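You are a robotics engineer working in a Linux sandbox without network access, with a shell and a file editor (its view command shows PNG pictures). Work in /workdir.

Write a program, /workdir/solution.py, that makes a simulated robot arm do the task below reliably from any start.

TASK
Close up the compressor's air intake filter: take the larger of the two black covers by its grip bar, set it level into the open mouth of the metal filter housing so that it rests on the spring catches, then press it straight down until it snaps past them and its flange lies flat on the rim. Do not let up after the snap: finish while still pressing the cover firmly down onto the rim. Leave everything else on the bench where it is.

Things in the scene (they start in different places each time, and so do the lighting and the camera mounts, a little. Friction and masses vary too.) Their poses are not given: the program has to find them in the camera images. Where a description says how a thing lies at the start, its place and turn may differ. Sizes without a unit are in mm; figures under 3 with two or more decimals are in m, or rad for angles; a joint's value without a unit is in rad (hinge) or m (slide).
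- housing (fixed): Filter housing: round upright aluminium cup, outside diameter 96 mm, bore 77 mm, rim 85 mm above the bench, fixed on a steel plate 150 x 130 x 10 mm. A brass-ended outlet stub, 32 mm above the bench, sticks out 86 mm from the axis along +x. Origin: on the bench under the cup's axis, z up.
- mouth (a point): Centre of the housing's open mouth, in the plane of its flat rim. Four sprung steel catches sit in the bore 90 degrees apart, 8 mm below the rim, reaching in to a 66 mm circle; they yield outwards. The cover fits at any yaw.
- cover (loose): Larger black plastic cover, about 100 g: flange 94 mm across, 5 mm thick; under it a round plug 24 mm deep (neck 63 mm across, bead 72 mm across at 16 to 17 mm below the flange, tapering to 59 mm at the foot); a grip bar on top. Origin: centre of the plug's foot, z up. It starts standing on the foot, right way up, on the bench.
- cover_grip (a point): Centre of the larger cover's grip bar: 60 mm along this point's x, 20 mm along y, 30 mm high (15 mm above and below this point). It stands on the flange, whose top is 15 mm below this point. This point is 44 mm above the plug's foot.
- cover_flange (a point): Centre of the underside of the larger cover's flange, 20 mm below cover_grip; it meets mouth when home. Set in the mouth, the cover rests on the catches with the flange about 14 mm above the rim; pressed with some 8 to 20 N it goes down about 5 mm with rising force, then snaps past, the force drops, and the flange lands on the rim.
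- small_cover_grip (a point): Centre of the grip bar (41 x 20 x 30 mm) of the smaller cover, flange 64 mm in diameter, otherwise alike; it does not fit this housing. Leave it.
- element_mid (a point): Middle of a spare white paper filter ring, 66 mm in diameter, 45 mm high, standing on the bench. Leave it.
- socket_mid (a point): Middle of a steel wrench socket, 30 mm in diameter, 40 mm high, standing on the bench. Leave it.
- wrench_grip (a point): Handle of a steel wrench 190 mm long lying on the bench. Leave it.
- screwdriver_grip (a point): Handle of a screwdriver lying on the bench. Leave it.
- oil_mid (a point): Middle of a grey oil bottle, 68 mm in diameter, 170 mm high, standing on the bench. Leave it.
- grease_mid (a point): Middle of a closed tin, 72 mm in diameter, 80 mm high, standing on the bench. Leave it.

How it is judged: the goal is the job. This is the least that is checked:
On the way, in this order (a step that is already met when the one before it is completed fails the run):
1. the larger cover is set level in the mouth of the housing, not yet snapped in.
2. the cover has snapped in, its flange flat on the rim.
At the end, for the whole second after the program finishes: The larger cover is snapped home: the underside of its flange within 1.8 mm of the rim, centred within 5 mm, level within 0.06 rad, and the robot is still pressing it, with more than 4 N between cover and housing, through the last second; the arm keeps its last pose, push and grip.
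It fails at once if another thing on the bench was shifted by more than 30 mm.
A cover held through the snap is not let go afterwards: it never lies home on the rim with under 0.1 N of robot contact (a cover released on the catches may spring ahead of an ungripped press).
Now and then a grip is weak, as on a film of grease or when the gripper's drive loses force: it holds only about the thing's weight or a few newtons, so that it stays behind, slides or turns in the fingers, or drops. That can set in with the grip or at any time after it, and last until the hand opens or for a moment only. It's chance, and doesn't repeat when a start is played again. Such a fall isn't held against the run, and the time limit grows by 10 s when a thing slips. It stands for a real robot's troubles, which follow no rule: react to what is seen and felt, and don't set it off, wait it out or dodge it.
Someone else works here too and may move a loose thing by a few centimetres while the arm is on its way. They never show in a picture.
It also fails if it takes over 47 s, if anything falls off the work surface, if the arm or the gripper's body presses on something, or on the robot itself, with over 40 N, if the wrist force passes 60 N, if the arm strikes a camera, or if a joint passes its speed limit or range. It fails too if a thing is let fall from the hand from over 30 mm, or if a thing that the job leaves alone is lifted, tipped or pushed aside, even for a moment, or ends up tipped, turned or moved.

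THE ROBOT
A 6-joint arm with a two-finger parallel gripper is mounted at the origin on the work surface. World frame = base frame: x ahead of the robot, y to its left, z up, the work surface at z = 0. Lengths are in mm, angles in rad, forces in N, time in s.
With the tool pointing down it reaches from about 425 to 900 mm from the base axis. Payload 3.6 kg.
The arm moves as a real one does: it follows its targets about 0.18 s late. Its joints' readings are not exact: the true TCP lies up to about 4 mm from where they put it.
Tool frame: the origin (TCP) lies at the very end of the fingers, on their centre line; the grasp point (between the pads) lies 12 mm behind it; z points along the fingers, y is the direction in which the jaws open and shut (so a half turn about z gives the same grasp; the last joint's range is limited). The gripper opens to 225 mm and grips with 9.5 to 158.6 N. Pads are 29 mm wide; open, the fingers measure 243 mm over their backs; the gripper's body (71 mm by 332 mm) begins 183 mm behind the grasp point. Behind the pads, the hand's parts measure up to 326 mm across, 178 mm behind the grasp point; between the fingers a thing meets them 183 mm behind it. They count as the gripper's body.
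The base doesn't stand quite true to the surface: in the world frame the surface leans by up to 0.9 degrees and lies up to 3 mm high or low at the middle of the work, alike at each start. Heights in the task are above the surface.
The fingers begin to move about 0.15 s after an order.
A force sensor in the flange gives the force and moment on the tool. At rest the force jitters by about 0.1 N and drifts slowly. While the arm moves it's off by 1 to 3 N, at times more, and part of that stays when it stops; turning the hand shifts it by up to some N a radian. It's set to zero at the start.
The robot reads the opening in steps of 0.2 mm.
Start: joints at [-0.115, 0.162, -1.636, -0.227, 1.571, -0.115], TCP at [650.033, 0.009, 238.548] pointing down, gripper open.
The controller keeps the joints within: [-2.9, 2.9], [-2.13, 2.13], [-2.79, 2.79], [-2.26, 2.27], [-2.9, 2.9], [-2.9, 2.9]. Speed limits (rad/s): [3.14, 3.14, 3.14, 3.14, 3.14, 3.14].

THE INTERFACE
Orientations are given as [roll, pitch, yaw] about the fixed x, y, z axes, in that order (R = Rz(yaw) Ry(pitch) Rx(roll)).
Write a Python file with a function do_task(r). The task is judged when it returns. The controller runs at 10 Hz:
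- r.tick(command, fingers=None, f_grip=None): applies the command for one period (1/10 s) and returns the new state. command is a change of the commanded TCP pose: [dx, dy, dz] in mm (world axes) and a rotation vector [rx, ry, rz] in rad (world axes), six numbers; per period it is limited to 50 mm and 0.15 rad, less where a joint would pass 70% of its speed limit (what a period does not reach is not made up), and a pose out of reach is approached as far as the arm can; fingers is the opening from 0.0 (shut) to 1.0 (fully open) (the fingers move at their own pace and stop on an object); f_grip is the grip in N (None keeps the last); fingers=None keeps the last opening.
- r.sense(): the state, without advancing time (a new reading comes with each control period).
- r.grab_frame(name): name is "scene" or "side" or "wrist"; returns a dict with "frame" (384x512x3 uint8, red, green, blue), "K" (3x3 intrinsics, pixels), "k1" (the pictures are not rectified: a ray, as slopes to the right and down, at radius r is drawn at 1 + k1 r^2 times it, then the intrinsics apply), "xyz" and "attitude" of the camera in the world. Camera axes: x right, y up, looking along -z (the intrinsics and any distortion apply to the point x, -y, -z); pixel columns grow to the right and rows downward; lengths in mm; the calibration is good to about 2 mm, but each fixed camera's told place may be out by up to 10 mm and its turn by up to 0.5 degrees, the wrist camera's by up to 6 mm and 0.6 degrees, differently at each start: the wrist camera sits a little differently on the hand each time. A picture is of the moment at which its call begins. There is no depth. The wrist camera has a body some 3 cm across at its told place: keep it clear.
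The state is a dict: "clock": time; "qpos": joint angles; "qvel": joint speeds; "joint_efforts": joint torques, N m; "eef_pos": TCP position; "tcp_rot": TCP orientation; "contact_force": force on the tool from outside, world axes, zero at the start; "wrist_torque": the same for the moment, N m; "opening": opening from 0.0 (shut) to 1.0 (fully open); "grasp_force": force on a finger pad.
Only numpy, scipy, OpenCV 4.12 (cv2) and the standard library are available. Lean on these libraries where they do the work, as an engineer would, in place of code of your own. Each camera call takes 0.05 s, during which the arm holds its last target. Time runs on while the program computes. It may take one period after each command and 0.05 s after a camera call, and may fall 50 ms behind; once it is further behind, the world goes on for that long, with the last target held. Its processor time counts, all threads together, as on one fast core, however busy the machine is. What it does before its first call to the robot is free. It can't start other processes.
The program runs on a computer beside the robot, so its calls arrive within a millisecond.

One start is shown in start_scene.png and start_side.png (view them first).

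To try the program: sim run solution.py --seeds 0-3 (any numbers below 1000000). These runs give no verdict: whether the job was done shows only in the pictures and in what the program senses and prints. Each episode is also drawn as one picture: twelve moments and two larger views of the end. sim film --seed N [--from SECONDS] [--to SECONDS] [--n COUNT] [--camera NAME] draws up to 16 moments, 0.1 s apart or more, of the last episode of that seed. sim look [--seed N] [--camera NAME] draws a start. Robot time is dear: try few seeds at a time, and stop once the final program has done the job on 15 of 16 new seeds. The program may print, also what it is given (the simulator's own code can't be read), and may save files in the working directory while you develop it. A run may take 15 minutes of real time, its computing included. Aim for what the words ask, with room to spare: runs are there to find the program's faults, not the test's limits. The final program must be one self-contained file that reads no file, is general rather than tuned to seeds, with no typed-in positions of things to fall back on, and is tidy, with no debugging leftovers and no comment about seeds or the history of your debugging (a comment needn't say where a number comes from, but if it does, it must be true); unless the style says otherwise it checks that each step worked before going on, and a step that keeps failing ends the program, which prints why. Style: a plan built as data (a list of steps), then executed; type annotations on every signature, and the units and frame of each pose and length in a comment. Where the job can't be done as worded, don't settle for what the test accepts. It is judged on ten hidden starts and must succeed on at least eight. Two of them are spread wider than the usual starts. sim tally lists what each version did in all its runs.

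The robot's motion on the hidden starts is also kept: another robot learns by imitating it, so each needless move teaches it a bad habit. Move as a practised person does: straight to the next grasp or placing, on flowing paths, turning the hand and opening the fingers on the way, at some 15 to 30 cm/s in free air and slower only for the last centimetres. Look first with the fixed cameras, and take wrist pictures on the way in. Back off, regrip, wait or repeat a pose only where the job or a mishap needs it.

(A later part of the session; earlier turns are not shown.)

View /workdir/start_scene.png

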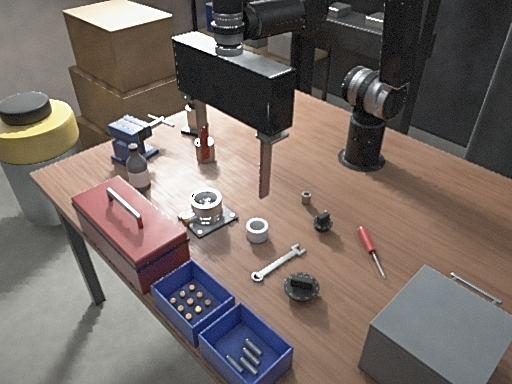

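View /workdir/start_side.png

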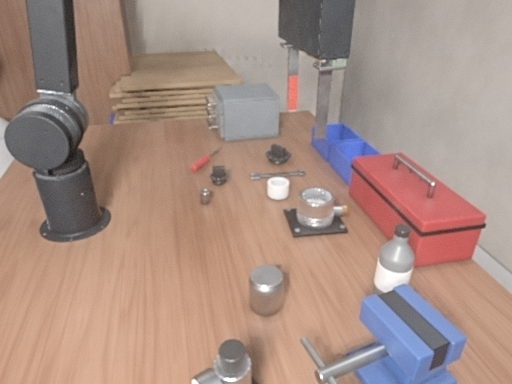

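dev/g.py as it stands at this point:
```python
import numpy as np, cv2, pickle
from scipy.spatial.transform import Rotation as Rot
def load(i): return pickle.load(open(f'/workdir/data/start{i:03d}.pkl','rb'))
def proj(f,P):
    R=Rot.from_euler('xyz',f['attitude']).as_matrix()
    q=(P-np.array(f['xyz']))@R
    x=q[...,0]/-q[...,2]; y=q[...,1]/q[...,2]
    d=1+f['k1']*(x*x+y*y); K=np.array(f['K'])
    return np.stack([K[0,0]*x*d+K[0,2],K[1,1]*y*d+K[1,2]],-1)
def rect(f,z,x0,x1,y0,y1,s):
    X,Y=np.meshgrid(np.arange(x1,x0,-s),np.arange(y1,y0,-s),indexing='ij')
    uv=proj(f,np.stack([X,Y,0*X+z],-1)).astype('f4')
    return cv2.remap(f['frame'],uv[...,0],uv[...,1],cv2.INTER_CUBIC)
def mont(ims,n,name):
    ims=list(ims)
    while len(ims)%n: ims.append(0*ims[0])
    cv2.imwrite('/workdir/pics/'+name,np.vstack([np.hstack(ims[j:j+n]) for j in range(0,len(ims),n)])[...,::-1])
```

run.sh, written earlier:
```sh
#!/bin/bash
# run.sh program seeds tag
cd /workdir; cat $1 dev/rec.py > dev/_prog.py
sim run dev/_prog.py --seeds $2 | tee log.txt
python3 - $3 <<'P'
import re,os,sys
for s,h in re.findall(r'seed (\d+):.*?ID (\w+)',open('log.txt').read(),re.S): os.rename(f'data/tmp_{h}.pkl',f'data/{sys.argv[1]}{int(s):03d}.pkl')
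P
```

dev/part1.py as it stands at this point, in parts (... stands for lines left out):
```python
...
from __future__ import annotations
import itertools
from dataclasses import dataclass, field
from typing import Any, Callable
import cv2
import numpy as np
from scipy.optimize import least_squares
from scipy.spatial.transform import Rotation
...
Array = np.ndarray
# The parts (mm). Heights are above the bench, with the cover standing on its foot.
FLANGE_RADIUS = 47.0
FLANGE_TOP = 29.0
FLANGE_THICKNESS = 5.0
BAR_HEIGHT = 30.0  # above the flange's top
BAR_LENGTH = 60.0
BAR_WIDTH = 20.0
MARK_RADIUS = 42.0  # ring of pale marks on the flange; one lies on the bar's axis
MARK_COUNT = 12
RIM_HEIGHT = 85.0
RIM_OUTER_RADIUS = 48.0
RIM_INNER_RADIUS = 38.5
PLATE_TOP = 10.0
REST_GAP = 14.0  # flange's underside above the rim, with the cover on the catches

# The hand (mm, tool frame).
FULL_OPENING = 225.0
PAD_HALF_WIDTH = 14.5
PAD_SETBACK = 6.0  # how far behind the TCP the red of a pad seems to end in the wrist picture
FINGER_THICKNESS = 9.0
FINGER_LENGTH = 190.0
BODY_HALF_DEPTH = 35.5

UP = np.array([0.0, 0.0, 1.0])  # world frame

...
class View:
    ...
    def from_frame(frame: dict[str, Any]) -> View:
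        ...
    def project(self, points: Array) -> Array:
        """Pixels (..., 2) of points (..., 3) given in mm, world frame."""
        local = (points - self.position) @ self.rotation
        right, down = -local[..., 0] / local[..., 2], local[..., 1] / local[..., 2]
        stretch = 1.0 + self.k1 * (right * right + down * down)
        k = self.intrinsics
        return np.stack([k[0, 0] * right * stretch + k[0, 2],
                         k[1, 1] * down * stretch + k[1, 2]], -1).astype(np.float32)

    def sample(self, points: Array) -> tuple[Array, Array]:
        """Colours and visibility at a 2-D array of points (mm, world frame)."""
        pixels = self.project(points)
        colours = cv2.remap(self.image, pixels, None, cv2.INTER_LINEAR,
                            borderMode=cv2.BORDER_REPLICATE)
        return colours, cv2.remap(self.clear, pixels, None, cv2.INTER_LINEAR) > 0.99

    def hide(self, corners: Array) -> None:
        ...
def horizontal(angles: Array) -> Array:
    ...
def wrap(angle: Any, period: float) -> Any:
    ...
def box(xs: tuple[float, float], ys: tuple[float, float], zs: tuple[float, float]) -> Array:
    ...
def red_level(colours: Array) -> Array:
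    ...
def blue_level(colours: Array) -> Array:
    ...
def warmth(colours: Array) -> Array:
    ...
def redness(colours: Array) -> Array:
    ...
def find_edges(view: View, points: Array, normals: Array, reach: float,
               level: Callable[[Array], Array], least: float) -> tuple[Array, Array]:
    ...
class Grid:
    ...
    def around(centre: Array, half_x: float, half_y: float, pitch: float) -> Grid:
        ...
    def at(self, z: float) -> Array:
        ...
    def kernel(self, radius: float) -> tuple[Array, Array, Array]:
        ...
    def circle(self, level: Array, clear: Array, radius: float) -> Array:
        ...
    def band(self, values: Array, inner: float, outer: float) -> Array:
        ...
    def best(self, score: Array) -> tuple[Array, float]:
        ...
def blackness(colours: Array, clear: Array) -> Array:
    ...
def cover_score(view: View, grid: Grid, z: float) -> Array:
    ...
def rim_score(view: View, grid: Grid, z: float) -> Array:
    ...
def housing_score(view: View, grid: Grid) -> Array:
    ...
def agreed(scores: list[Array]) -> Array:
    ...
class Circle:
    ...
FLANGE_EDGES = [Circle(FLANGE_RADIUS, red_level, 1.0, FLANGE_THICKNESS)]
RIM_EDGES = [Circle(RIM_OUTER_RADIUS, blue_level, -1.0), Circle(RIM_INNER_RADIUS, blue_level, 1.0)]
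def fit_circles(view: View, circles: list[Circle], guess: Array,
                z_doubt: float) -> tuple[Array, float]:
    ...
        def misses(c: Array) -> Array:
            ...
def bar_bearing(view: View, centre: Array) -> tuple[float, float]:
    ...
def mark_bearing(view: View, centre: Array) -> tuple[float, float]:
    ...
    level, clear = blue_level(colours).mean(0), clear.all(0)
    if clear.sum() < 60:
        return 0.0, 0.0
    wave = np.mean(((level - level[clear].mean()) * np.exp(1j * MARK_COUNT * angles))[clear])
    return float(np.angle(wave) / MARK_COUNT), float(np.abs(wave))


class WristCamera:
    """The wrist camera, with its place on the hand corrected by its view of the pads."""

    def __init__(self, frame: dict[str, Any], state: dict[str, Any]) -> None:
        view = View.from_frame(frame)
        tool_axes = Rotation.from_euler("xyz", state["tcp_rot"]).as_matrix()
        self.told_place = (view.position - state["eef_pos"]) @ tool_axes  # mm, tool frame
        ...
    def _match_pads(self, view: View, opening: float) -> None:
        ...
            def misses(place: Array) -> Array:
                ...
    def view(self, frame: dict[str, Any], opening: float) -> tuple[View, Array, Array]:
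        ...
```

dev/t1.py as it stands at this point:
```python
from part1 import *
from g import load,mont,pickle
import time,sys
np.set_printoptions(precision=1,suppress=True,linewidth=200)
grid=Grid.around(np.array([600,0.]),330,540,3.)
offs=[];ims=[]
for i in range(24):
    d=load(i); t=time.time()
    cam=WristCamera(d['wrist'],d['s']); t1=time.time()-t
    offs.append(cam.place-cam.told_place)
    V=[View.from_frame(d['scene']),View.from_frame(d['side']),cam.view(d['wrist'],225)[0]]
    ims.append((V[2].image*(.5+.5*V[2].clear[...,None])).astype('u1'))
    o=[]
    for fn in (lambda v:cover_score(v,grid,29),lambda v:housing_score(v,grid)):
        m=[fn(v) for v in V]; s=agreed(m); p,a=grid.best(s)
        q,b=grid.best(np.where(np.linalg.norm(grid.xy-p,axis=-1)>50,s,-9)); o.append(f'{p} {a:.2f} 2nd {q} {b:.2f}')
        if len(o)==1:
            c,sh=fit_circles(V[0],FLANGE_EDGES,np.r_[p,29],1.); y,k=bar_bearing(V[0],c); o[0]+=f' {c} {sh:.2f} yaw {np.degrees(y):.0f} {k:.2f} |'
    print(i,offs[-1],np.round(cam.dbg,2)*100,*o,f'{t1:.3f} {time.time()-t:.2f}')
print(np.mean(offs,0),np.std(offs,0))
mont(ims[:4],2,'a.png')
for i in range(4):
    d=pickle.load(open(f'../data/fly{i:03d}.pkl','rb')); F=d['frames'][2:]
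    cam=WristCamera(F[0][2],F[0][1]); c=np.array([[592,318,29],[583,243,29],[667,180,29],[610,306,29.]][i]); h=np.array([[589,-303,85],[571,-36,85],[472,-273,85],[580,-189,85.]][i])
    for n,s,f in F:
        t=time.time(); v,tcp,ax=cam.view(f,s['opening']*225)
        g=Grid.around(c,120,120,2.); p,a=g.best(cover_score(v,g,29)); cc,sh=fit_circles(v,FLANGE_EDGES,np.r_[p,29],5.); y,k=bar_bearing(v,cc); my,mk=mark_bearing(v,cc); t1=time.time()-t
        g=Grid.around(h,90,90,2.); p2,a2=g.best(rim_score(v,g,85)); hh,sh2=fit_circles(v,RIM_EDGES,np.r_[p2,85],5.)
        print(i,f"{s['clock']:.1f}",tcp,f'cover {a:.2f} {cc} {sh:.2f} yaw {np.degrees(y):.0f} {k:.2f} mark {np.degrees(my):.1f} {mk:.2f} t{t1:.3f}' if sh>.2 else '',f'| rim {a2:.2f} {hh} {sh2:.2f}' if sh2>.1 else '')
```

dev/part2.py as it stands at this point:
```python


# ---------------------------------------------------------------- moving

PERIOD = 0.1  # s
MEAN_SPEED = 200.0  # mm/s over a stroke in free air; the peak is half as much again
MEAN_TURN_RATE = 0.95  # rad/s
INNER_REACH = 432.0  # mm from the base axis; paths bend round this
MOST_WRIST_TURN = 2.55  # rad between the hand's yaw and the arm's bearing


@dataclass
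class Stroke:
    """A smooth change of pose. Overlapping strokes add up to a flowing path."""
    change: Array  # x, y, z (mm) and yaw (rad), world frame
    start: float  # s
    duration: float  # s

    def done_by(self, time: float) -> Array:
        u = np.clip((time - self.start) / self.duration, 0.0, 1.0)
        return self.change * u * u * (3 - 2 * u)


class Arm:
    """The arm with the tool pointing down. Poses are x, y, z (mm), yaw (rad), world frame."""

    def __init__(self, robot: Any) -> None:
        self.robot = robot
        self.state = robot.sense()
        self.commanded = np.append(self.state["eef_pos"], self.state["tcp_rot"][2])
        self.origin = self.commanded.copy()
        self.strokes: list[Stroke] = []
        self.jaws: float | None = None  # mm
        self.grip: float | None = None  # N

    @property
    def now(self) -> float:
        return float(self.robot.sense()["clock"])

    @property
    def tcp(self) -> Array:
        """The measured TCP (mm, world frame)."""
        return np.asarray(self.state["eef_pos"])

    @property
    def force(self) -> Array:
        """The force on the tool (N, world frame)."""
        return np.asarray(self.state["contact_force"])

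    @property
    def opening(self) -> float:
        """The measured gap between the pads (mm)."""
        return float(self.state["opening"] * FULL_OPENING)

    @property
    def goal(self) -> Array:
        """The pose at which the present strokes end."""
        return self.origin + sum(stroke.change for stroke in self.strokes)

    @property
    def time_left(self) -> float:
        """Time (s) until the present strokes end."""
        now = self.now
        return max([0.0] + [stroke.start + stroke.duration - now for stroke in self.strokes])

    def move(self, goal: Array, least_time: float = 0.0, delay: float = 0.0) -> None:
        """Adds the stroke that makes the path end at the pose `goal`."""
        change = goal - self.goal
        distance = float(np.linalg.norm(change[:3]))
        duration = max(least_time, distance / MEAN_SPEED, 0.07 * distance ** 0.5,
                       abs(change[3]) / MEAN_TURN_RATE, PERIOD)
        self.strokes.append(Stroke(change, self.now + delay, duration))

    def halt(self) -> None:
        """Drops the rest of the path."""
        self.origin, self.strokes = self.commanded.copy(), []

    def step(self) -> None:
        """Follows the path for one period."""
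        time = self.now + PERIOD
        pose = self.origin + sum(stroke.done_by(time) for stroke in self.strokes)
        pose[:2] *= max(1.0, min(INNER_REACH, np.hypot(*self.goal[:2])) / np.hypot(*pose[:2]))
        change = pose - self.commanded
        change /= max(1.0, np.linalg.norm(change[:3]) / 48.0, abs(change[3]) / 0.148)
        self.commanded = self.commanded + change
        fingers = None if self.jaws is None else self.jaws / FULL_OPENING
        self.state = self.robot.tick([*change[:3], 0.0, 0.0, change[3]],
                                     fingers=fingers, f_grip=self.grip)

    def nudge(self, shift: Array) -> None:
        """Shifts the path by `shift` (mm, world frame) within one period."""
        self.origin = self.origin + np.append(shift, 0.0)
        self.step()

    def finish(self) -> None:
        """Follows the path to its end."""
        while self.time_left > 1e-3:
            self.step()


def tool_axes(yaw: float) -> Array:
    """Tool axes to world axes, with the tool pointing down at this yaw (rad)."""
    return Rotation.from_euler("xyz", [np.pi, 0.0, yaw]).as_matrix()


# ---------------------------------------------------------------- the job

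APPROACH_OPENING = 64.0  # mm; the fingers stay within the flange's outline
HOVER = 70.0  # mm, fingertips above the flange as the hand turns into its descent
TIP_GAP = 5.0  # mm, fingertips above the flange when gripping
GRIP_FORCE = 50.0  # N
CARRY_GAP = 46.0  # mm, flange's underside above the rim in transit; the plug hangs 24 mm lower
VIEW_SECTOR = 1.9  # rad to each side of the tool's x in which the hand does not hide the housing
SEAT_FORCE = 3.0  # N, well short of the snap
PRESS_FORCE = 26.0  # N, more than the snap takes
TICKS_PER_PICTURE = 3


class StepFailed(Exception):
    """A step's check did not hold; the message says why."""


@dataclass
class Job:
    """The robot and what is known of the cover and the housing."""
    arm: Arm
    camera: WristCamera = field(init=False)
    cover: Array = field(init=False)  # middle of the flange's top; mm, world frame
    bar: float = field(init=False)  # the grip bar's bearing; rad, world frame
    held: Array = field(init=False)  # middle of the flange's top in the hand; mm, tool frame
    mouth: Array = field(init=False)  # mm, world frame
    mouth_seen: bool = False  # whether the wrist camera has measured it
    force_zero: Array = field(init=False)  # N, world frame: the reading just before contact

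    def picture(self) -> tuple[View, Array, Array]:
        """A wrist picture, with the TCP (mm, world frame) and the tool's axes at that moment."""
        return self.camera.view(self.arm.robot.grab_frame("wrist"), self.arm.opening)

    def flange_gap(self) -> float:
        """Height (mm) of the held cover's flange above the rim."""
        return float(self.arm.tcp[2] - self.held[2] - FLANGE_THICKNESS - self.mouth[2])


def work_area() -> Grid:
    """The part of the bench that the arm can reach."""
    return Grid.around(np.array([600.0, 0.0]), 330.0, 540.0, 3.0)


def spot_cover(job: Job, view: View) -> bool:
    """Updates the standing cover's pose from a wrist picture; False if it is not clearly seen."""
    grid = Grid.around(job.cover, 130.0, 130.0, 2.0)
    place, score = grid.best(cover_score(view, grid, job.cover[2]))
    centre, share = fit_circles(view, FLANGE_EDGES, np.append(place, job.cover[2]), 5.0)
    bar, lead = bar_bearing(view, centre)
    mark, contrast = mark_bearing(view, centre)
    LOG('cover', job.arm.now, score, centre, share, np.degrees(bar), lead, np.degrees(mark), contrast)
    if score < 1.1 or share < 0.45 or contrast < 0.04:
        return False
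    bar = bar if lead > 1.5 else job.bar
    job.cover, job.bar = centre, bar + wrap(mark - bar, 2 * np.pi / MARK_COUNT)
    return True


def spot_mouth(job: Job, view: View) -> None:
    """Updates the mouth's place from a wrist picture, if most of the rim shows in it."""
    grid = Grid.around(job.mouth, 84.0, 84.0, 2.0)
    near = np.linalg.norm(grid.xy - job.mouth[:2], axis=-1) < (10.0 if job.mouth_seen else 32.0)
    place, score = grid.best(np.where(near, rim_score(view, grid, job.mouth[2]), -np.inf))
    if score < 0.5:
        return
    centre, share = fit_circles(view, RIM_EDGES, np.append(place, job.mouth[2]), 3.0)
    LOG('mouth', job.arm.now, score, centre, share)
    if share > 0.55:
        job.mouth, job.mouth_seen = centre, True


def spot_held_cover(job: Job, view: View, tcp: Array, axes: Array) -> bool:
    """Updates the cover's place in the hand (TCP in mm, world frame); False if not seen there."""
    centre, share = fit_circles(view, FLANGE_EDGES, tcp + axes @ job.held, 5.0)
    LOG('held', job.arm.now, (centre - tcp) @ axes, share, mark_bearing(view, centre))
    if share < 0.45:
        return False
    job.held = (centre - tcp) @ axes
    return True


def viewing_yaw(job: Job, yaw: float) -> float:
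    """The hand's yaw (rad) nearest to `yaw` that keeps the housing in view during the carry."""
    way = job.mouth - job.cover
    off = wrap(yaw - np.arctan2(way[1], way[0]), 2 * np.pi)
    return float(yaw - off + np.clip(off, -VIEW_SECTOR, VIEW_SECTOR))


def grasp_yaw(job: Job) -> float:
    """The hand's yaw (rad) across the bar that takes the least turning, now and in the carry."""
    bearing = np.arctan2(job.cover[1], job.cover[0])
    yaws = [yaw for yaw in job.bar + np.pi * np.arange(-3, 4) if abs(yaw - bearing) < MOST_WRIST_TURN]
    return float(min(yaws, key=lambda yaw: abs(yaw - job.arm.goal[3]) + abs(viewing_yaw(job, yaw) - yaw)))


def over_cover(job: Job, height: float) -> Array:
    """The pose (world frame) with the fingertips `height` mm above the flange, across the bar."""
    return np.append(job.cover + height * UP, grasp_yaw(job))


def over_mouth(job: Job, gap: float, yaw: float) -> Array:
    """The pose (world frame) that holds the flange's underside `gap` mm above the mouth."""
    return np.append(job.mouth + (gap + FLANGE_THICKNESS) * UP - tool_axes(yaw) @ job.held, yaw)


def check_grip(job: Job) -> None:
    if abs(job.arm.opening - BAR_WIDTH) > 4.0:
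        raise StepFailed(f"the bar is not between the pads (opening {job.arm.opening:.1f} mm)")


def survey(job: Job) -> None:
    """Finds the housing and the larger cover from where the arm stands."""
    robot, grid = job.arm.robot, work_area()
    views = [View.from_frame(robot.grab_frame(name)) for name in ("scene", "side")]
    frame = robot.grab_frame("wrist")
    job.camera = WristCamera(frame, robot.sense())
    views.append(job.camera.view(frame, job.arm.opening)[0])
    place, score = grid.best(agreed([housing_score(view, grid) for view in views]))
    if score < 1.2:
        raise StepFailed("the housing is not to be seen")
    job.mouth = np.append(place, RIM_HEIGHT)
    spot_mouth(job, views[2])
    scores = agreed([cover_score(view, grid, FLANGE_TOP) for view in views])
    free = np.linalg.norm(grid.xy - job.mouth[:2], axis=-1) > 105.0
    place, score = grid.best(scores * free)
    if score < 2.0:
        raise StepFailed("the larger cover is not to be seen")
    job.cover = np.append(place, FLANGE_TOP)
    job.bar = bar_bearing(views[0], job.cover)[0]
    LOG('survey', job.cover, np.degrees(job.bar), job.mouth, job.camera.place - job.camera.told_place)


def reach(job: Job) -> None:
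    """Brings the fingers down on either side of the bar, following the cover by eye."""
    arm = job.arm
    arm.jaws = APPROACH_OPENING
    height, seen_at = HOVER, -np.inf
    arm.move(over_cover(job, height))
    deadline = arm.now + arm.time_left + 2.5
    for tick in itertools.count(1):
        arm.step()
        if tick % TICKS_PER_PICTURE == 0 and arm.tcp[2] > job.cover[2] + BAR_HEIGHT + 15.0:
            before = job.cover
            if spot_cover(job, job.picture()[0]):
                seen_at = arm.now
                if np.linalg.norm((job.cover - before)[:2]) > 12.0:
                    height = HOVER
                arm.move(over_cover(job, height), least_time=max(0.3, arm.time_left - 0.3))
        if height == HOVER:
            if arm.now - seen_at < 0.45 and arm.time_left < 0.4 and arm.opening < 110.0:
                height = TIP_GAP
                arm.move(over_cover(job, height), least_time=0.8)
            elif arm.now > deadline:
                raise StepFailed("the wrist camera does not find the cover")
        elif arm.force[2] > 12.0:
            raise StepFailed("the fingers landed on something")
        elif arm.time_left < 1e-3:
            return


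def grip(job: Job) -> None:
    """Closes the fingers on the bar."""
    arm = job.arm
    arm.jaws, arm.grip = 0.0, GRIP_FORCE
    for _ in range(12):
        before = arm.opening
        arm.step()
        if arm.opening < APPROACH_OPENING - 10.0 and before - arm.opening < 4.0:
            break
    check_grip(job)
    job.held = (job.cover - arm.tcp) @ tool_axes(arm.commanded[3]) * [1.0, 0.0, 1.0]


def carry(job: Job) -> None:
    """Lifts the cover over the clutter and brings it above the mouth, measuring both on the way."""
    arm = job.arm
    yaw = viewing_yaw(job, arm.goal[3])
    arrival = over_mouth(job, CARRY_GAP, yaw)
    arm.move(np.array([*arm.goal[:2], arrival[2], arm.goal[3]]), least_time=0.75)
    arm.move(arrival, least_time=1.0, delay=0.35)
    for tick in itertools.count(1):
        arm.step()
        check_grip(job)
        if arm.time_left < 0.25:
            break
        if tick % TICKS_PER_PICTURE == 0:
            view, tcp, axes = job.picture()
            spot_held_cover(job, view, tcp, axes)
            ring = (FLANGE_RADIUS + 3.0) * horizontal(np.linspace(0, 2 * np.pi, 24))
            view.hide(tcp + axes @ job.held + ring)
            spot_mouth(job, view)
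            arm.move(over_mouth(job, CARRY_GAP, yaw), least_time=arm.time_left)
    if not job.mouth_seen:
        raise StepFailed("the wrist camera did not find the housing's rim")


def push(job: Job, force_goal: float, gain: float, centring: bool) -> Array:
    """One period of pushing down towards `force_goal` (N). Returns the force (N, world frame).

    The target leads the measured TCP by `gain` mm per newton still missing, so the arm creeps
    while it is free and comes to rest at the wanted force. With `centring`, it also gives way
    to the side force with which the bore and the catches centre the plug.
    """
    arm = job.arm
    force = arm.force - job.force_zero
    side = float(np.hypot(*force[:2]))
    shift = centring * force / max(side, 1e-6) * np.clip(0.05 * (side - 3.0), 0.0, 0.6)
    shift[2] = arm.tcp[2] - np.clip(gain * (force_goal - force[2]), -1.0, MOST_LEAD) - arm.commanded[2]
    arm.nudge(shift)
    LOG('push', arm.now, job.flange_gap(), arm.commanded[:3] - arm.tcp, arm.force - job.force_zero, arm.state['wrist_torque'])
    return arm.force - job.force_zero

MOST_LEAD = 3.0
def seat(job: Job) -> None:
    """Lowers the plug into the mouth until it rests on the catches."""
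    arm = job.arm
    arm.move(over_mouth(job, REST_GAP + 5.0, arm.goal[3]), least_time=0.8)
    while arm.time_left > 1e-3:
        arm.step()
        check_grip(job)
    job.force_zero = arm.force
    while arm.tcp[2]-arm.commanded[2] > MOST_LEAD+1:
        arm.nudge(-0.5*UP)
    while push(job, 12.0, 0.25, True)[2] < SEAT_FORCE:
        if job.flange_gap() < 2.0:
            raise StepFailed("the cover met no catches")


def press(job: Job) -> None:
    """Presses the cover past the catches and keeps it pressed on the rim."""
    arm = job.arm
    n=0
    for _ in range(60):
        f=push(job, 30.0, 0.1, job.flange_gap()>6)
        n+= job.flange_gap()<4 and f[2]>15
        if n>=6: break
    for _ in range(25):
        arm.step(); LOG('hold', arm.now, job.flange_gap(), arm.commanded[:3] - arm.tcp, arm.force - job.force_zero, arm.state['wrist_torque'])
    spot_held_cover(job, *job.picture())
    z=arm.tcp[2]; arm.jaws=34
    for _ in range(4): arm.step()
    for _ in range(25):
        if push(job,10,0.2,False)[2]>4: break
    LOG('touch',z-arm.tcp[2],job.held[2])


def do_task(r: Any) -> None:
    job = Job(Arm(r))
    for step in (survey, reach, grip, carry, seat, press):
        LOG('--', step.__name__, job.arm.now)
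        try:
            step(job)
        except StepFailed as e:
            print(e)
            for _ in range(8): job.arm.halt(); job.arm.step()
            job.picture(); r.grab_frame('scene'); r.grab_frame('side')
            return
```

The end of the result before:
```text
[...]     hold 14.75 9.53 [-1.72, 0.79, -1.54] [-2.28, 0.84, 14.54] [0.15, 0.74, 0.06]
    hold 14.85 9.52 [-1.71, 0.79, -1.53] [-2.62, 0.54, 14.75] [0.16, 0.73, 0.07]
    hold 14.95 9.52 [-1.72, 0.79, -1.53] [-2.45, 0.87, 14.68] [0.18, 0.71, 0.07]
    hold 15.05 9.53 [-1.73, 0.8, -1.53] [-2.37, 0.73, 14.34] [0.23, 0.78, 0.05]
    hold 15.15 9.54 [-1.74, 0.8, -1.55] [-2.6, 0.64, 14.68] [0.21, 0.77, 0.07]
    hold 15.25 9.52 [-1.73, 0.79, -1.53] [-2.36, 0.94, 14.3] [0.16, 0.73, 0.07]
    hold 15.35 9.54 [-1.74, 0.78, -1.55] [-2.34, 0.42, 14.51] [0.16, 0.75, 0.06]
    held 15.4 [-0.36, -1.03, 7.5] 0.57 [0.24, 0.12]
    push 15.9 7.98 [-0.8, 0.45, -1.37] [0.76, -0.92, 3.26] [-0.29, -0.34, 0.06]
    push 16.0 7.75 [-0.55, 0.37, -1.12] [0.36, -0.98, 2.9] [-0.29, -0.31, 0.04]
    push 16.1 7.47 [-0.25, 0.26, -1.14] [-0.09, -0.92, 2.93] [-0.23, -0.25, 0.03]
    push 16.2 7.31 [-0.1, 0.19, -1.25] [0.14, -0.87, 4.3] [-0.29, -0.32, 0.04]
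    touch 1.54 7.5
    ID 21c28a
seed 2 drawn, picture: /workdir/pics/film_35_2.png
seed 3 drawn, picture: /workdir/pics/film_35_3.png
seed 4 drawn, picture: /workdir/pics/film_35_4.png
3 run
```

```bash
cd /workdir/dev; python3 - <<'E'
s=open('part1.py').read()
s=s.replace("PAD_SETBACK = 6.0","PAD_SETBACK = 6.5")
s=s.replace('''class WristCamera:''','''def fit_marks(view: View, centre: Array, bearing: float) -> tuple[Array, Array] | None:
    """The flange top's middle (mm) and its normal, world frame, from the ring of pale marks.

    `centre` (mm, world frame) and a mark's `bearing` (rad) are the level pose to start from.
    Returns None if too few marks show where they should.
    """
    angles = bearing + np.linspace(0, 2 * np.pi, MARK_COUNT, endpoint=False)
    outward, onward = horizontal(angles), horizontal(angles + np.pi / 2)
    marks = MARK_RADIUS * outward
    radial, tangential = (axis.ravel()[:, None] for axis in np.mgrid[-3.5:3.6:0.5, -7.0:7.1:0.5])
    patches = marks[:, None] + outward[:, None] * radial + onward[:, None] * tangential
    pose = np.append(centre, np.zeros(3))  # middle and rotation vector

    def placed(p: Array, points: Array) -> Array:
        return p[:3] + points @ Rotation.from_rotvec(p[3:]).as_matrix().T

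    for _ in range(2):
        colours, clear = view.sample(placed(pose, patches))
        level = colours[..., 2]
        ground, peak = np.percentile(level, [40, 95], axis=1)[..., None]
        weight = np.maximum(level - (ground + peak) / 2, 0.0) + 1e-9
        good = clear.all(1) & (peak > 1.25 * ground + 3.0)[:, 0]
        if good.sum() < 6:
            return None
        middles = np.einsum("mp,mpk->mk", weight / weight.sum(1, keepdims=True), patches)
        seen = view.project(placed(pose, middles[good]))

        def misses(p: Array) -> Array:
            off = (view.project(placed(p, marks[good])) - seen).ravel()
            return np.append(np.arctan(off), MARK_PRIOR * p[3:5])  # level unless shown otherwise

        fit = least_squares(misses, pose, method="lm", x_scale=[1, 1, 1, 0.02, 0.02, 0.02], max_nfev=100)
        pose = fit.x
    if np.sum(np.abs(fit.fun[:-2]).reshape(-1, 2).max(1) < 0.6) < 6:
        return None
    global DBG; DBG=(good.sum(),fit.fun.std()*100)
    return pose[:3], Rotation.from_rotvec(pose[3:]).apply(UP)
MARK_PRIOR=3.

class WristCamera:''')
s=s.replace('''k[1, 1] * down * stretch + k[1, 2]], -1).astype(np.float32)''','''k[1, 1] * down * stretch + k[1, 2]], -1)''').replace("pixels = self.project(points)\n","pixels = self.project(points).astype(np.float32)\n")
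open('part1.py','w').write(s)
E
cat > t2.py <<'E'
import part1
from part1 import *
from g import pickle
import time,sys
np.set_printoptions(precision=1,suppress=True,linewidth=200)
LIN=[Circle(FLANGE_RADIUS,lambda c:c[...,0]/c[...,0].mean(1,keepdims=True),1.,5.)]
RL=[Circle(c.radius,lambda c:c[...,2]/c[...,2].mean(1,keepdims=True),c.sign) for c in RIM_EDGES]
C={0:[595,325,27],1:[563,241,27],2:[665,166,25],3:[590,320,26],4:[416,170,27]}
H={0:[600,-299,80],1:[556,-43,85],2:[460,-290,83],3:[572,-190,82],4:[555,-125,82]}
for i in (0,2,3,4):
    d=pickle.load(open(f'../data/a{i:03d}.pkl','rb')); F=d['frames'][2:]
    cam=WristCamera(F[0][2],F[0][1]); c=np.array(C[i],float)
    for n,s,f in F:
        v,tcp,ax=cam.view(f,s['opening']*225)
        held=s['opening']*225<25
        if held: g0=tcp+ax@[0,0,5]
        else:
            g=Grid.around(c,120,120,2.); p,a=g.best(cover_score(v,g,27)); g0=np.r_[p,27]
        cc,sh=fit_circles(v,FLANGE_EDGES,g0,5.); cl,sl=fit_circles(v,LIN,g0,5.)
        t=time.time(); m=fit_marks(v,cc,mark_bearing(v,cc)[0]); t=time.time()-t
        T=(lambda x:(x-tcp)@ax) if held else (lambda x:x)
        o=f'{T(cc)} {sh:.2f} lin {T(cl)} {sl:.2f} marks '+(f'{T(m[0])} tilt {m[1][:2]*100} {np.array(part1.DBG)} {t*1e3:.0f}ms' if m else '-')
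        h=np.array(H[i],float); a,sa=fit_circles(v,RIM_EDGES,h,10.); b,sb=fit_circles(v,RL,h,10.)
        print(i,f"{s['clock']:.1f}",o,f'| {a} {sa:.2f} {b} {sb:.2f}' if sa>.4 else '')
E
OMP_NUM_THREADS=1 python3 t2.py
```

```text
0 0.1 [592.9 328.6  28.6] 0.31 lin [593.  328.4  28.8] 0.31 marks - | [ 599.3 -300.5   76.1] 0.81 [ 599.3 -300.4   76.3] 0.78
0 0.6 [593.2 328.4  28.6] 0.32 lin [593.7 327.5  30. ] 0.32 marks - | [ 599.6 -300.1   77. ] 0.79 [ 599.4 -300.6   76.4] 0.77
0 1.0 [594.2 327.7  28.9] 0.50 lin [594.5 327.2  29.8] 0.50 marks [592.4 332.2  22.4] tilt [ 3.2 -0.9] [ 6.  11.5] 5ms 
0 1.3 [595.3 327.4  26.6] 0.38 lin [595.7 326.5  28.1] 0.38 marks - 
0 1.7 [597.  325.2  27. ] 0.57 lin [597.2 324.7  28.3] 0.56 marks - 
0 2.0 [598.1 324.3  26.3] 0.61 lin [598.2 324.1  27.2] 0.62 marks [597.4 323.9  25.2] tilt [0.3 0.1] [ 7.  29.2] 6ms 
0 3.5 [ 0.6 -1.   3.6] 0.69 lin [ 0.7 -0.9  3. ] 0.69 marks [ 0.1 -0.5  6.7] tilt [ 0.4 -0.6] [ 8.  16.1] 8ms 
0 3.8 [ 0.5 -0.9  4.5] 0.71 lin [ 0.7 -0.8  3.7] 0.71 marks [ 0.1 -0.5  6.8] tilt [-0.  -0.9] [ 8.  16.3] 6ms 
0 4.2 [ 0.4 -0.9  4.7] 0.72 lin [ 0.7 -0.8  3.9] 0.72 marks [ 0.1 -0.5  6.6] tilt [-1.3 -1.1] [ 8.  16.3] 6ms 
0 4.5 [ 0.4 -0.9  4.7] 0.72 lin [ 0.6 -0.8  3.9] 0.74 marks [ 0.1 -0.4  6.6] tilt [-0.6 -0.7] [ 8.  16.9] 6ms 
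0 4.9 [ 0.2 -1.   4.9] 0.74 lin [ 0.4 -0.9  4.1] 0.75 marks [ 0.1 -0.5  6.6] tilt [-0.4 -0.3] [ 8.  17.2] 6ms 
0 5.2 [ 0.3 -0.9  4.6] 0.72 lin [ 0.6 -0.8  3.7] 0.74 marks [ 0.1 -0.5  6.5] tilt [-0.5 -0.3] [ 8.  17.4] 6ms 
0 5.6 [ 0.2 -0.9  5. ] 0.74 lin [ 0.6 -0.8  3.9] 0.71 marks [ 0.1 -0.5  6.5] tilt [-0.3 -0.7] [ 8.  18.1] 6ms | [ 601.  -299.4   77.6] 0.60 [ 600.9 -299.8   76.7] 0.56
0 5.9 [-0.1 -1.1  5.5] 0.76 lin [ 0.1 -1.   4.7] 0.76 marks [ 0.1 -0.5  6.5] tilt [-0.7 -0.6] [ 8.  16.4] 6ms | [ 600.8 -298.1   80.7] 0.88 [ 601.  -298.1   80.6] 0.85
0 6.3 [ 0.2 -0.9  5.1] 0.71 lin [ 0.6 -0.8  4.1] 0.68 marks [ 0.  -0.5  6.6] tilt [-0.2 -1.5] [ 8.  15.1] 6ms | [ 600.3 -297.6   81.4] 0.53 [ 599.9 -297.9   78.1] 0.53
0 12.3 [ 0.3 -1.1  4.3] 0.64 lin [ 0.6 -1.1  3.6] 0.65 marks [-0.  -0.6  6.5] tilt [ 0.1 -1.5] [ 8.  10.5] 6ms 
2 0.1 [655.1 171.6  20.7] 0.88 lin [655.3 171.1  22.2] 0.88 marks [654.2 172.3  17. ] tilt [ 1.2 -1.9] [11.  13.1] 5ms 
2 0.7 [655.7 171.4  21.8] 0.82 lin [655.9 170.8  23.3] 0.82 marks [654.7 172.3  17.8] tilt [ 1.1 -1.2] [10.  12.6] 5ms 
2 1.0 [656.4 171.9  23.6] 0.65 lin [656.7 171.2  25.2] 0.64 marks [655.2 172.8  18.4] tilt [ 0.9 -1.4] [ 8.  12.1] 6ms 
2 1.4 [673.9 162.4  24.8] 0.71 lin [674.  162.   26.1] 0.71 marks [673.  163.2  18.8] tilt [3.4 0.6] [ 8.  14.7] 6ms 
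2 1.7 [674.5 161.7  25.3] 0.78 lin [674.5 161.5  26.1] 0.76 marks [674.2 162.1  20.4] tilt [6.4 0.3] [ 9.  23.9] 6ms 
2 2.1 [674.7 161.3  25.6] 0.65 lin [674.8 161.1  26.3] 0.65 marks [674.5 161.6  22.1] tilt [ 3.8 -1.4] [ 7.  20.6] 6ms 
2 3.3 [ 0.5 -1.1  3.3] 0.72 lin [ 0.7 -1.   2.7] 0.71 marks [ 0.1 -0.7  6.7] tilt [2.8 0.1] [ 8.  21.3] 6ms 
2 3.7 [ 0.3 -0.9  4.9] 0.74 lin [ 0.6 -0.8  4.1] 0.75 marks [ 0.2 -0.7  6.5] tilt [2.2 0.2] [ 8.  19.2] 5ms 
2 4.0 [ 0.2 -1.1  5.2] 0.72 lin [ 0.5 -1.   4.4] 0.72 marks [ 0.2 -0.7  6.8] tilt [ 0.8 -0.4] [ 8.  19.6] 5ms 
2 4.4 [ 0.3 -0.8  5.2] 0.71 lin [ 0.6 -0.7  4.1] 0.69 marks [ 0.2 -0.7  6.8] tilt [ 2.3 -1.1] [ 8.  19.8] 6ms 
2 4.7 [ 0.4 -0.9  5.1] 0.75 lin [ 0.7 -0.8  4.2] 0.75 marks [ 0.2 -0.7  6.7] tilt [ 2.3 -1.3] [ 8.  20.3] 6ms 
2 5.1 [ 0.3 -1.   5.1] 0.75 lin [ 0.6 -0.9  4.1] 0.75 marks [ 0.2 -0.8  6.7] tilt [ 2.4 -1.3] [ 8.  19.9] 6ms | [ 460.  -290.9   83.2] 0.93 [ 460.1 -291.    83.3] 0.90
2 5.4 [ 0.3 -1.   5.2] 0.71 lin [ 0.6 -0.9  4.3] 0.69 marks [ 0.2 -0.8  6.8] tilt [ 2.  -0.8] [ 8.  21.4] 6ms | [ 460.8 -290.3   83.7] 0.72 [ 460.7 -290.4   83.3] 0.74
2 15.9 [ 0.1 -0.9  6.3] 0.62 lin [ 0.4 -0.8  5.3] 0.62 marks [ 0.1 -0.8  6.9] tilt [ 1.1 -0.6] [ 8.  18.4] 5ms 
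3 0.1 [596.3 310.9  27.5] 0.33 lin [596.6 310.3  28.6] 0.33 marks - | [ 571.5 -189.8   79.5] 0.42 [ 570.2 -190.9   76.4] 0.38
3 0.7 [596.6 311.1  27.6] 0.38 lin [596.9 310.6  28.7] 0.36 marks [594.  315.8  20. ] tilt [ 2. -2.] [ 6. 12.] 5ms 
3 1.0 [595.7 311.3  24.3] 0.89 lin [596.2 310.4  26. ] 0.90 marks [594.8 311.9  21.9] tilt [ 1.7 -0.5] [11.  20.3] 6ms | [ 571.8 -191.2   79.6] 0.42 [ 570.8 -193.5   76.1] 0.40
3 1.4 [583.7 329.   26.5] 0.88 lin [584.  328.7  27.5] 0.89 marks [582.3 329.8  22.8] tilt [ 1.5 -1.3] [12.  19.3] 6ms 
3 1.7 [584.9 326.4  26.3] 0.92 lin [585.1 326.3  27.3] 0.90 marks [583.7 325.9  22.1] tilt [ 2.7 -2.1] [12.  14.2] 6ms 
3 2.1 [586.  324.9  26.4] 0.76 lin [586.1 324.9  27.1] 0.75 marks [585.4 323.3  23.7] tilt [ 1.2 -2.1] [ 8.  22.1] 7ms 
3 3.5 [-0.7 -1.2  5. ] 0.71 lin [-0.5 -1.2  4.4] 0.74 marks [-2.2 -0.9  6. ] tilt [ 2.6 -1.4] [ 8.  19.6] 6ms 
3 3.9 [-1.2 -1.1  5.7] 0.76 lin [-0.9 -1.1  4.7] 0.75 marks [-2.2 -0.9  6.1] tilt [ 2.3 -1.2] [ 8.  19.1] 6ms 
3 4.2 [-1.2 -1.   6.1] 0.74 lin [-1.  -1.   5.2] 0.74 marks [-2.2 -0.9  6.3] tilt [ 1.  -1.4] [ 8.  13.9] 6ms 
3 4.6 [-1.2 -1.2  5.9] 0.72 lin [-0.9 -1.1  5. ] 0.72 marks [-2.3 -0.9  6.8] tilt [ 2.9 -0.8] [ 8.  19.1] 6ms 
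3 4.9 [-1.3 -1.2  6.5] 0.72 lin [-1.1 -1.2  5.5] 0.74 marks [-2.3 -0.8  6.6] tilt [ 3.9 -1.7] [ 8.  18.8] 6ms 
3 5.3 [-1.5 -1.3  7.2] 0.74 lin [-1.3 -1.3  6.4] 0.72 marks [-2.2 -0.8  6.4] tilt [ 2.4 -1.5] [ 8. 15.] 6ms 
3 5.6 [-2.  -1.5  7.4] 0.62 lin [-1.8 -1.6  6.6] 0.61 marks [-2.1 -0.8  6.6] tilt [ 1.  -1.6] [8.  9.7] 5ms | [ 572.3 -190.4   81.7] 0.81 [ 572.3 -190.6   81.6] 0.75
3 16.6 [-0.5 -1.4  6. ] 0.54 lin [ 0.2 -1.6  2.6] 0.51 marks [-2.1 -0.8  6.8] tilt [ 0.4 -1.4] [8.  9.2] 5ms 
4 0.1 [536.6 122.2  26.5] 0.17 lin [537.8 121.1  29.4] 0.19 marks - | [ 554.5 -124.2   83.1] 0.72 [ 554.7 -124.3   83.6] 0.67
4 0.7 [539.  121.7  28.5] 0.12 lin [539.2 121.2  29.4] 0.11 marks - | [ 554.5 -124.3   83.1] 0.58 [ 554.3 -124.5   82.8] 0.51
4 1.0 [415.  175.7  27.1] 0.14 lin [415.5 175.5  26.9] 0.15 marks - 
4 1.4 [415.2 171.3  26.6] 0.47 lin [415.6 171.2  27.5] 0.47 marks - 
4 1.7 [417.  170.3  25.8] 0.85 lin [417.3 170.4  26.9] 0.85 marks [416.2 169.   23.3] tilt [ 1.9 -2.5] [ 9.  18.7] 6ms 
4 2.0 [418.4 169.9  27.3] 0.67 lin [418.5 170.   28.1] 0.65 marks [418.4 168.2  25.6] tilt [-0.3 -4. ] [ 8.  37.6] 8ms 
4 3.3 [-0.1 -1.   5.2] 0.72 lin [-0.  -1.   4.5] 0.72 marks [-1.7 -0.8  6.7] tilt [ 3.2 -1.6] [ 8.  13.8] 6ms 
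4 3.6 [-0.5 -1.   5.7] 0.75 lin [-0.3 -1.   4.8] 0.75 marks [-1.7 -0.8  6.6] tilt [ 2.7 -1.8] [ 8.  15.6] 6ms 
4 4.0 [-0.5 -1.   5.9] 0.75 lin [-0.3 -1.   4.9] 0.75 marks [-1.6 -0.7  6.1] tilt [ 2.5 -3.4] [ 8.  26.1] 6ms 
4 4.3 [-0.7 -1.3  6.8] 0.74 lin [-0.5 -1.3  5.9] 0.74 marks [-1.5 -0.7  5.8] tilt [ 2.4 -4.1] [ 8.  35.4] 6ms 
4 4.7 [-0.5 -1.1  6.2] 0.67 lin [-0.3 -1.   5.2] 0.64 marks [-1.7 -0.6  6.6] tilt [ 2. -3.] [ 8. 35.] 6ms | [ 555.1 -125.    82.7] 0.65 [ 555.3 -124.9   83. ] 0.63
4 15.3 [-0.3 -1.1  6.7] 0.56 lin [-0.2 -1.   6.2] 0.56 marks [-1.8 -0.6  7.5] tilt [ 4.  -1.8] [ 8.  22.8] 7ms
```

```bash
cd /workdir/dev; python3 - <<'E'
s=open('part1.py').read()
s=s.replace("    global DBG; DBG=(good.sum(),fit.fun.std()*100)\n","").replace("MARK_PRIOR=3.\n","\n").replace("MARK_PRIOR * p","3.0 * p").replace("MARK_RADIUS = 42.0","MARK_RADIUS = 41.9")
open('part1.py','w').write(s)
s=open('part2.py').read()
s=s[:s.index('# ---------------------------------------------------------------- the job')]
s=s.replace('''    def halt(self) -> None:
        """Drops the rest of the path."""
        self.origin, self.strokes = self.commanded.copy(), []
''','''    def halt(self) -> None:
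        """Drops the rest of the path."""
        self.origin, self.strokes = self.commanded.copy(), []

    def lean(self, lead: float, sideways: Array) -> float:
        """Aims `lead` mm below the measured TCP for one period; returns the descent (mm).

        The free arm creeps down, the blocked arm pushes like a spring. `sideways` shifts the
        aim (mm, world xy).
        """
        height = self.tcp[2]
        self.halt()
        self.origin += [*sideways, height - lead - self.commanded[2], 0.0]
        self.step()
        return float(height - self.tcp[2])
''')
a=s.index('    def nudge'); b=s.index('    def finish')
s=s[:a]+s[b:]
open('part2.py','w').write(s)
E
cat > part3.py <<'E'
# ---------------------------------------------------------------- what is known

APPROACH_OPENING = 64.0  # mm; the fingers stay within the flange's outline
HOVER = 70.0  # mm, fingertips above the flange as the hand turns into its descent
TIP_GAP = 5.0  # mm, fingertips above the flange when gripping
LOOK_HEIGHT = 170.0  # mm, world z of the TCP when a lost cover is looked for
GRIP_FORCE = 50.0  # N
CARRY_GAP = 46.0  # mm, flange's underside above the rim in transit; the plug hangs 24 mm lower
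ENTRY_GAP = 19.0  # mm, the same where the arm starts to feel its way down
VIEW_SECTOR = 1.9  # rad to each side of the tool's x in which the hand does not hide the housing
CREEP_LEAD = 3.0  # mm the target runs ahead of the TCP when feeling the way down
SEAT_FORCE = 3.0  # N, well short of the snap
SNAP_FORCE = 34.0  # N, the most that is spent on the catches
HOLD_FORCE = 24.0  # N, kept on the rim
MOST_TILT = 0.07  # rad, as measured, for the cover to count as level
TICKS_PER_PICTURE = 3


class StepFailed(Exception):
    """A step's check did not hold; the message says why."""


@dataclass
class Job:
    """The robot and what is known of the cover and the housing."""
    arm: Arm
    camera: WristCamera = field(init=False)
    cover: Array = field(init=False)  # middle of the flange's top; mm, world frame
    bar: float = field(init=False)  # the grip bar's bearing; rad, world frame
    mouth: Array = field(init=False)  # mm, world frame
    mouth_seen: bool = False  # whether the wrist camera has measured the mouth
    held: Array = field(init=False)  # middle of the flange's top in the hand; mm, tool frame
    tilt: float = 0.0  # rad, of the held cover from level
    force_zero: Array = field(init=False)  # N, world frame: the reading just before contact

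    def picture(self) -> tuple[View, Array, Array]:
        """A wrist picture, with the TCP (mm, world frame) and the tool's axes at that moment."""
        return self.camera.view(self.arm.robot.grab_frame("wrist"), self.arm.opening)

    @property
    def flange_gap(self) -> float:
        """Height (mm) of the held cover's flange above the rim."""
        return float(self.arm.tcp[2] - self.held[2] - FLANGE_THICKNESS - self.mouth[2])

    @property
    def load(self) -> Array:
        """The housing's force on the cover (N, world frame)."""
        return self.arm.force - self.force_zero

    @property
    def cover_in_mouth(self) -> bool:
        """Whether the cover was last seen standing in the housing."""
        return bool(np.linalg.norm((self.cover - self.mouth)[:2]) < 15.0)


def spot_cover(job: Job, view: View) -> bool:
    """Updates the standing cover's pose from a wrist picture; False if it is not clearly seen."""
    grid = Grid.around(job.cover, 130.0, 130.0, 2.0)
    place, score = grid.best(cover_score(view, grid, job.cover[2]))
    centre, share = fit_circles(view, FLANGE_EDGES, np.append(place, job.cover[2]), 5.0)
    bar, lead = bar_bearing(view, centre)
    mark, contrast = mark_bearing(view, centre)
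    LOG('cover', job.arm.now, score, centre, share, np.degrees(bar), lead, np.degrees(mark), contrast)
    if score < 1.1 or share < 0.45 or contrast < 0.04:
        return False
    bar = bar if lead > 1.5 else job.bar
    job.cover, job.bar = centre, bar + wrap(mark - bar, 2 * np.pi / MARK_COUNT)
    return True


def spot_mouth(job: Job, view: View) -> None:
    """Updates the mouth's place from a wrist picture, if enough of the rim shows in it."""
    grid = Grid.around(job.mouth, 90.0, 90.0, 2.0)
    near = np.linalg.norm(grid.xy - job.mouth[:2], axis=-1) < (10.0 if job.mouth_seen else 36.0)
    place, score = grid.best(np.where(near, rim_score(view, grid, job.mouth[2]), -np.inf))
    if score < 0.5:
        return
    centre, share = fit_circles(view, RIM_EDGES, np.append(place, job.mouth[2]), 3.0)
    LOG('mouth', job.arm.now, score, centre, share, np.linalg.norm((job.arm.tcp-centre)[:2]))
    if share > 0.55:
        job.mouth, job.mouth_seen = centre, True


def spot_held_cover(job: Job, view: View, tcp: Array, axes: Array) -> bool:
    """Updates the cover's pose in the hand (TCP in mm, world frame); False if it is not seen."""
    for slide in (0.0, 12.0):  # mm out of the fingers
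        guess = tcp + axes @ job.held - slide * UP
        centre, share = fit_circles(view, FLANGE_EDGES, guess, 6.0)
        pose = fit_marks(view, centre, mark_bearing(view, centre)[0])
        if pose is not None:
            job.held, job.tilt = (pose[0] - tcp) @ axes, float(np.arccos(pose[1][2]))
            LOG('held', job.arm.now, job.held, job.tilt, job.arm.opening, job.arm.state['grasp_force'])
            return True
    LOG('held?', job.arm.now, (centre - tcp) @ axes, share)
    return False


def viewing_yaw(job: Job, yaw: float) -> float:
    """The hand's yaw (rad) nearest to `yaw` that keeps the housing in view during the carry."""
    if job.cover_in_mouth:
        return yaw
    way = job.mouth - job.cover
    off = wrap(yaw - np.arctan2(way[1], way[0]), 2 * np.pi)
    return float(yaw - off + np.clip(off, -VIEW_SECTOR, VIEW_SECTOR))


def over_cover(job: Job, height: float) -> Array:
    """The pose (world frame) with the fingertips `height` mm above the flange, across the bar.

    Of the two ways round it takes the one with the least turning, now and in the carry.
    """
    bearings = np.array([np.arctan2(point[1], point[0]) for point in (job.cover, job.mouth)])
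    yaws = [yaw for yaw in job.bar + np.pi * np.arange(-3, 4)
            if np.abs(yaw - bearings).max() < MOST_WRIST_TURN]
    yaw = min(yaws, key=lambda y: abs(y - job.arm.goal[3]) + abs(viewing_yaw(job, y) - y))
    return np.append(job.cover + height * UP, yaw)


def over_mouth(job: Job, gap: float, yaw: float) -> Array:
    """The pose (world frame) that holds the flange's underside `gap` mm above the mouth."""
    return np.append(job.mouth + (gap + FLANGE_THICKNESS) * UP - tool_axes(yaw) @ job.held, yaw)


def check_grip(job: Job) -> None:
    """Fails unless the pads are as far apart as the bar is wide."""
    if abs(job.arm.opening - BAR_WIDTH) > 4.0:
        raise StepFailed(f"the bar is not between the pads (opening {job.arm.opening:.1f} mm)")


def give_way(load: Array) -> Array:
    """One period's shift (mm, world xy) with the side load (N, world frame) that centres the plug."""
    size = float(np.hypot(*load[:2]))
    return load[:2] / max(size, 1e-6) * np.clip(0.06 * (size - 3.0), 0.0, 0.6)


# ---------------------------------------------------------------- the steps

def choose_cover(job: Job, views: list[View]) -> None:
    """Takes the likeliest place on the bench as the larger cover's; `views[0]` is the scene's."""
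    scores = agreed([cover_score(view, WORK_AREA, FLANGE_TOP) for view in views])
    free = np.linalg.norm(WORK_AREA.xy - job.mouth[:2], axis=-1) > 85.0
    place, score = WORK_AREA.best(scores * free)
    LOG('choose', place, score)
    if score < 2.0:
        raise StepFailed("the larger cover is not to be seen")
    job.cover = np.append(place, FLANGE_TOP)
    job.bar = bar_bearing(views[0], job.cover)[0]


def survey(job: Job) -> None:
    """Finds the housing and the larger cover from where the arm stands."""
    robot = job.arm.robot
    views = [View.from_frame(robot.grab_frame(name)) for name in ("scene", "side")]
    frame = robot.grab_frame("wrist")
    job.camera = WristCamera(frame, robot.sense())
    views.append(job.camera.view(frame, job.arm.opening)[0])
    place, score = WORK_AREA.best(agreed([housing_score(view, WORK_AREA) for view in views]))
    if score < 1.2:
        raise StepFailed("the housing is not to be seen")
    job.mouth = np.append(place, RIM_HEIGHT)
    spot_mouth(job, views[2])
    choose_cover(job, views)
    LOG('survey', job.cover, np.degrees(job.bar), job.mouth, score, job.camera.place - job.camera.told_place)


def look_again(job: Job) -> None:
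    """After a mishap: opens the hand, lifts it clear and finds the cover anew."""
    arm = job.arm
    arm.halt()
    arm.jaws = APPROACH_OPENING
    while arm.opening < BAR_WIDTH + 8.0:
        arm.step()
    arm.move(np.array([*arm.goal[:2], max(arm.goal[2], LOOK_HEIGHT), arm.goal[3]]), least_time=0.5)
    arm.finish()
    wrist = job.picture()[0]
    views = [View.from_frame(arm.robot.grab_frame(name)) for name in ("scene", "side")] + [wrist]
    job.cover = job.mouth + (REST_GAP + FLANGE_THICKNESS) * UP
    if spot_cover(job, wrist) and job.cover_in_mouth:
        return
    choose_cover(job, views)


def reach(job: Job) -> None:
    """Brings the fingers down on either side of the bar, following the cover by eye."""
    arm = job.arm
    arm.jaws = APPROACH_OPENING
    height, seen_at = HOVER, -np.inf
    arm.move(over_cover(job, height))
    deadline = arm.now + arm.time_left + 2.5
    for tick in itertools.count(1):
        arm.step()
        if tick % TICKS_PER_PICTURE == 0 and arm.tcp[2] > job.cover[2] + BAR_HEIGHT + 15.0:
            before = job.cover
            if spot_cover(job, job.picture()[0]):
                seen_at = arm.now
                if np.linalg.norm((job.cover - before)[:2]) > 12.0:
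                    height = HOVER
                arm.move(over_cover(job, height), least_time=max(0.3, arm.time_left - 0.3))
        if height == HOVER:
            if arm.now - seen_at < 0.45 and arm.time_left < 0.4 and arm.opening < 110.0:
                height = TIP_GAP
                arm.move(over_cover(job, height), least_time=0.75)
            elif arm.now > deadline:
                raise StepFailed("the wrist camera does not find the cover")
        elif arm.force[2] > 12.0:
            raise StepFailed("the fingers landed on something")
        elif arm.time_left < 0.15:
            return


def grip(job: Job) -> None:
    """Closes the fingers on the bar."""
    arm = job.arm
    arm.jaws, arm.grip = 0.0, GRIP_FORCE
    for _ in range(12):
        before = arm.opening
        arm.step()
        if arm.opening < APPROACH_OPENING - 10.0 and before - arm.opening < 6.0:
            break
    check_grip(job)
    job.held = (job.cover - arm.tcp) @ tool_axes(arm.commanded[3]) * [1.0, 0.0, 1.0]


def carry(job: Job) -> None:
    """Lifts the cover over the clutter and brings it above the mouth, measuring both on the way."""
    if job.cover_in_mouth:
        return
    arm = job.arm
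    yaw = viewing_yaw(job, arm.goal[3])
    arrival = over_mouth(job, CARRY_GAP, yaw)
    arm.move(np.array([*arm.goal[:2], arrival[2], arm.goal[3]]), least_time=0.75)
    arm.move(arrival, least_time=1.0, delay=0.35)
    for tick in itertools.count(1):
        arm.step()
        check_grip(job)
        if arm.time_left < 0.25:
            break
        if tick % TICKS_PER_PICTURE == 0:
            view, tcp, axes = job.picture()
            spot_held_cover(job, view, tcp, axes)
            outline = (FLANGE_RADIUS + 3.0) * horizontal(np.linspace(0, 2 * np.pi, 24))
            view.hide(tcp + axes @ job.held + outline)
            spot_mouth(job, view)
            arm.move(over_mouth(job, CARRY_GAP, yaw), least_time=arm.time_left)
    if not job.mouth_seen:
        raise StepFailed("the wrist camera did not find the housing's rim")


def seat(job: Job) -> None:
    """Lowers the plug into the mouth until the cover rests level on the catches."""
    arm = job.arm
    job.force_zero = arm.force
    if not job.cover_in_mouth:
        arm.move(over_mouth(job, ENTRY_GAP, arm.goal[3]), least_time=0.75)
        k=0
        while job.flange_gap > ENTRY_GAP + CREEP_LEAD and arm.time_left > 0.0:
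            arm.step()
            check_grip(job)
            k+=1
            if k==4: job.picture()
        job.force_zero = arm.force
    for _ in range(40):
        arm.lean(CREEP_LEAD - 0.1 * max(job.load[2], 0.0), give_way(job.load))
        check_grip(job)
        LOG('  push', arm.now, job.flange_gap, arm.commanded[:3] - arm.tcp, job.load)
        if job.load[2] > SEAT_FORCE and job.flange_gap < REST_GAP + 2.0 or job.flange_gap < 4.0:
            break
    spot_held_cover(job, *job.picture())
    if job.flange_gap > REST_GAP + 4.0:
        raise StepFailed("the plug does not enter the mouth")
    if job.tilt > MOST_TILT:
        raise StepFailed("the cover has turned in the fingers")


def press(job: Job) -> None:
    """Presses the cover past the catches and keeps it pressed on the rim."""
    arm = job.arm
    lead, still = CREEP_LEAD, 0
    for _ in range(60):
        snapped = job.flange_gap < 5.0
        descent = arm.lean(lead, np.zeros(2) if snapped else give_way(job.load))
        missing = (HOLD_FORCE if snapped else SNAP_FORCE) - job.load[2]
        LOG('  push', arm.now, job.flange_gap, arm.commanded[:3] - arm.tcp, job.load, lead)
        if descent > 1.2:
            lead = max(CREEP_LEAD, lead - 0.5)
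        elif descent < 0.6:
            lead = float(np.clip(lead + 0.02 * missing, 1.0, 7.0))
        still = still + 1 if abs(descent) < 0.15 and abs(missing) < 5.0 else 0
        if still >= 2:
            seen = spot_held_cover(job, *job.picture())
            if job.flange_gap < 4.5:
                LOG('home', arm.now, job.flange_gap, job.load, job.tilt, np.degrees(arm.goal[3]))
                return
            still = 0
    raise StepFailed("the cover does not snap home")


# ---------------------------------------------------------------- the plan

WORK_AREA = Grid.around(np.array([600.0, 0.0]), 330.0, 540.0, 3.0)  # the bench within reach
MOST_FAILURES = 4  # of one step


@dataclass(frozen=True)
class Step:
    """One step of the plan; its action raises StepFailed unless it worked."""
    name: str
    action: Callable[[Job], None]
    remedy: tuple[Callable[[Job], None], ...]  # done after a failure
    resume_at: str  # the step to go on from after the remedy


PLAN = [
    Step("survey", survey, (), "survey"),
    Step("reach", reach, (look_again,), "reach"),
    Step("grip", grip, (look_again,), "reach"),
    Step("carry", carry, (look_again,), "reach"),
    Step("seat", seat, (look_again,), "reach"),
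    Step("press", press, (look_again,), "reach"),
]


def do_task(r: Any) -> None:
    job = Job(Arm(r))
    i=0; n=0
    while i<len(PLAN):
        step=PLAN[i]
        LOG('--', step.name, job.arm.now)
        try:
            step.action(job); i+=1
        except StepFailed as e:
            print('FAILED',e); n+=1
            if n>2: return
            try:
                for f in step.remedy: f(job)
            except StepFailed as e:
                print(e); return
            i=[s.name for s in PLAN].index(step.resume_at)
    for _ in range(8): job.arm.step()
    LOG('after', job.load)
E
cat part1.py part2.py part3.py log.py > v.py; ./run.sh dev/v.py 2-7 a | grep -v '^    cover\|drawn'
```

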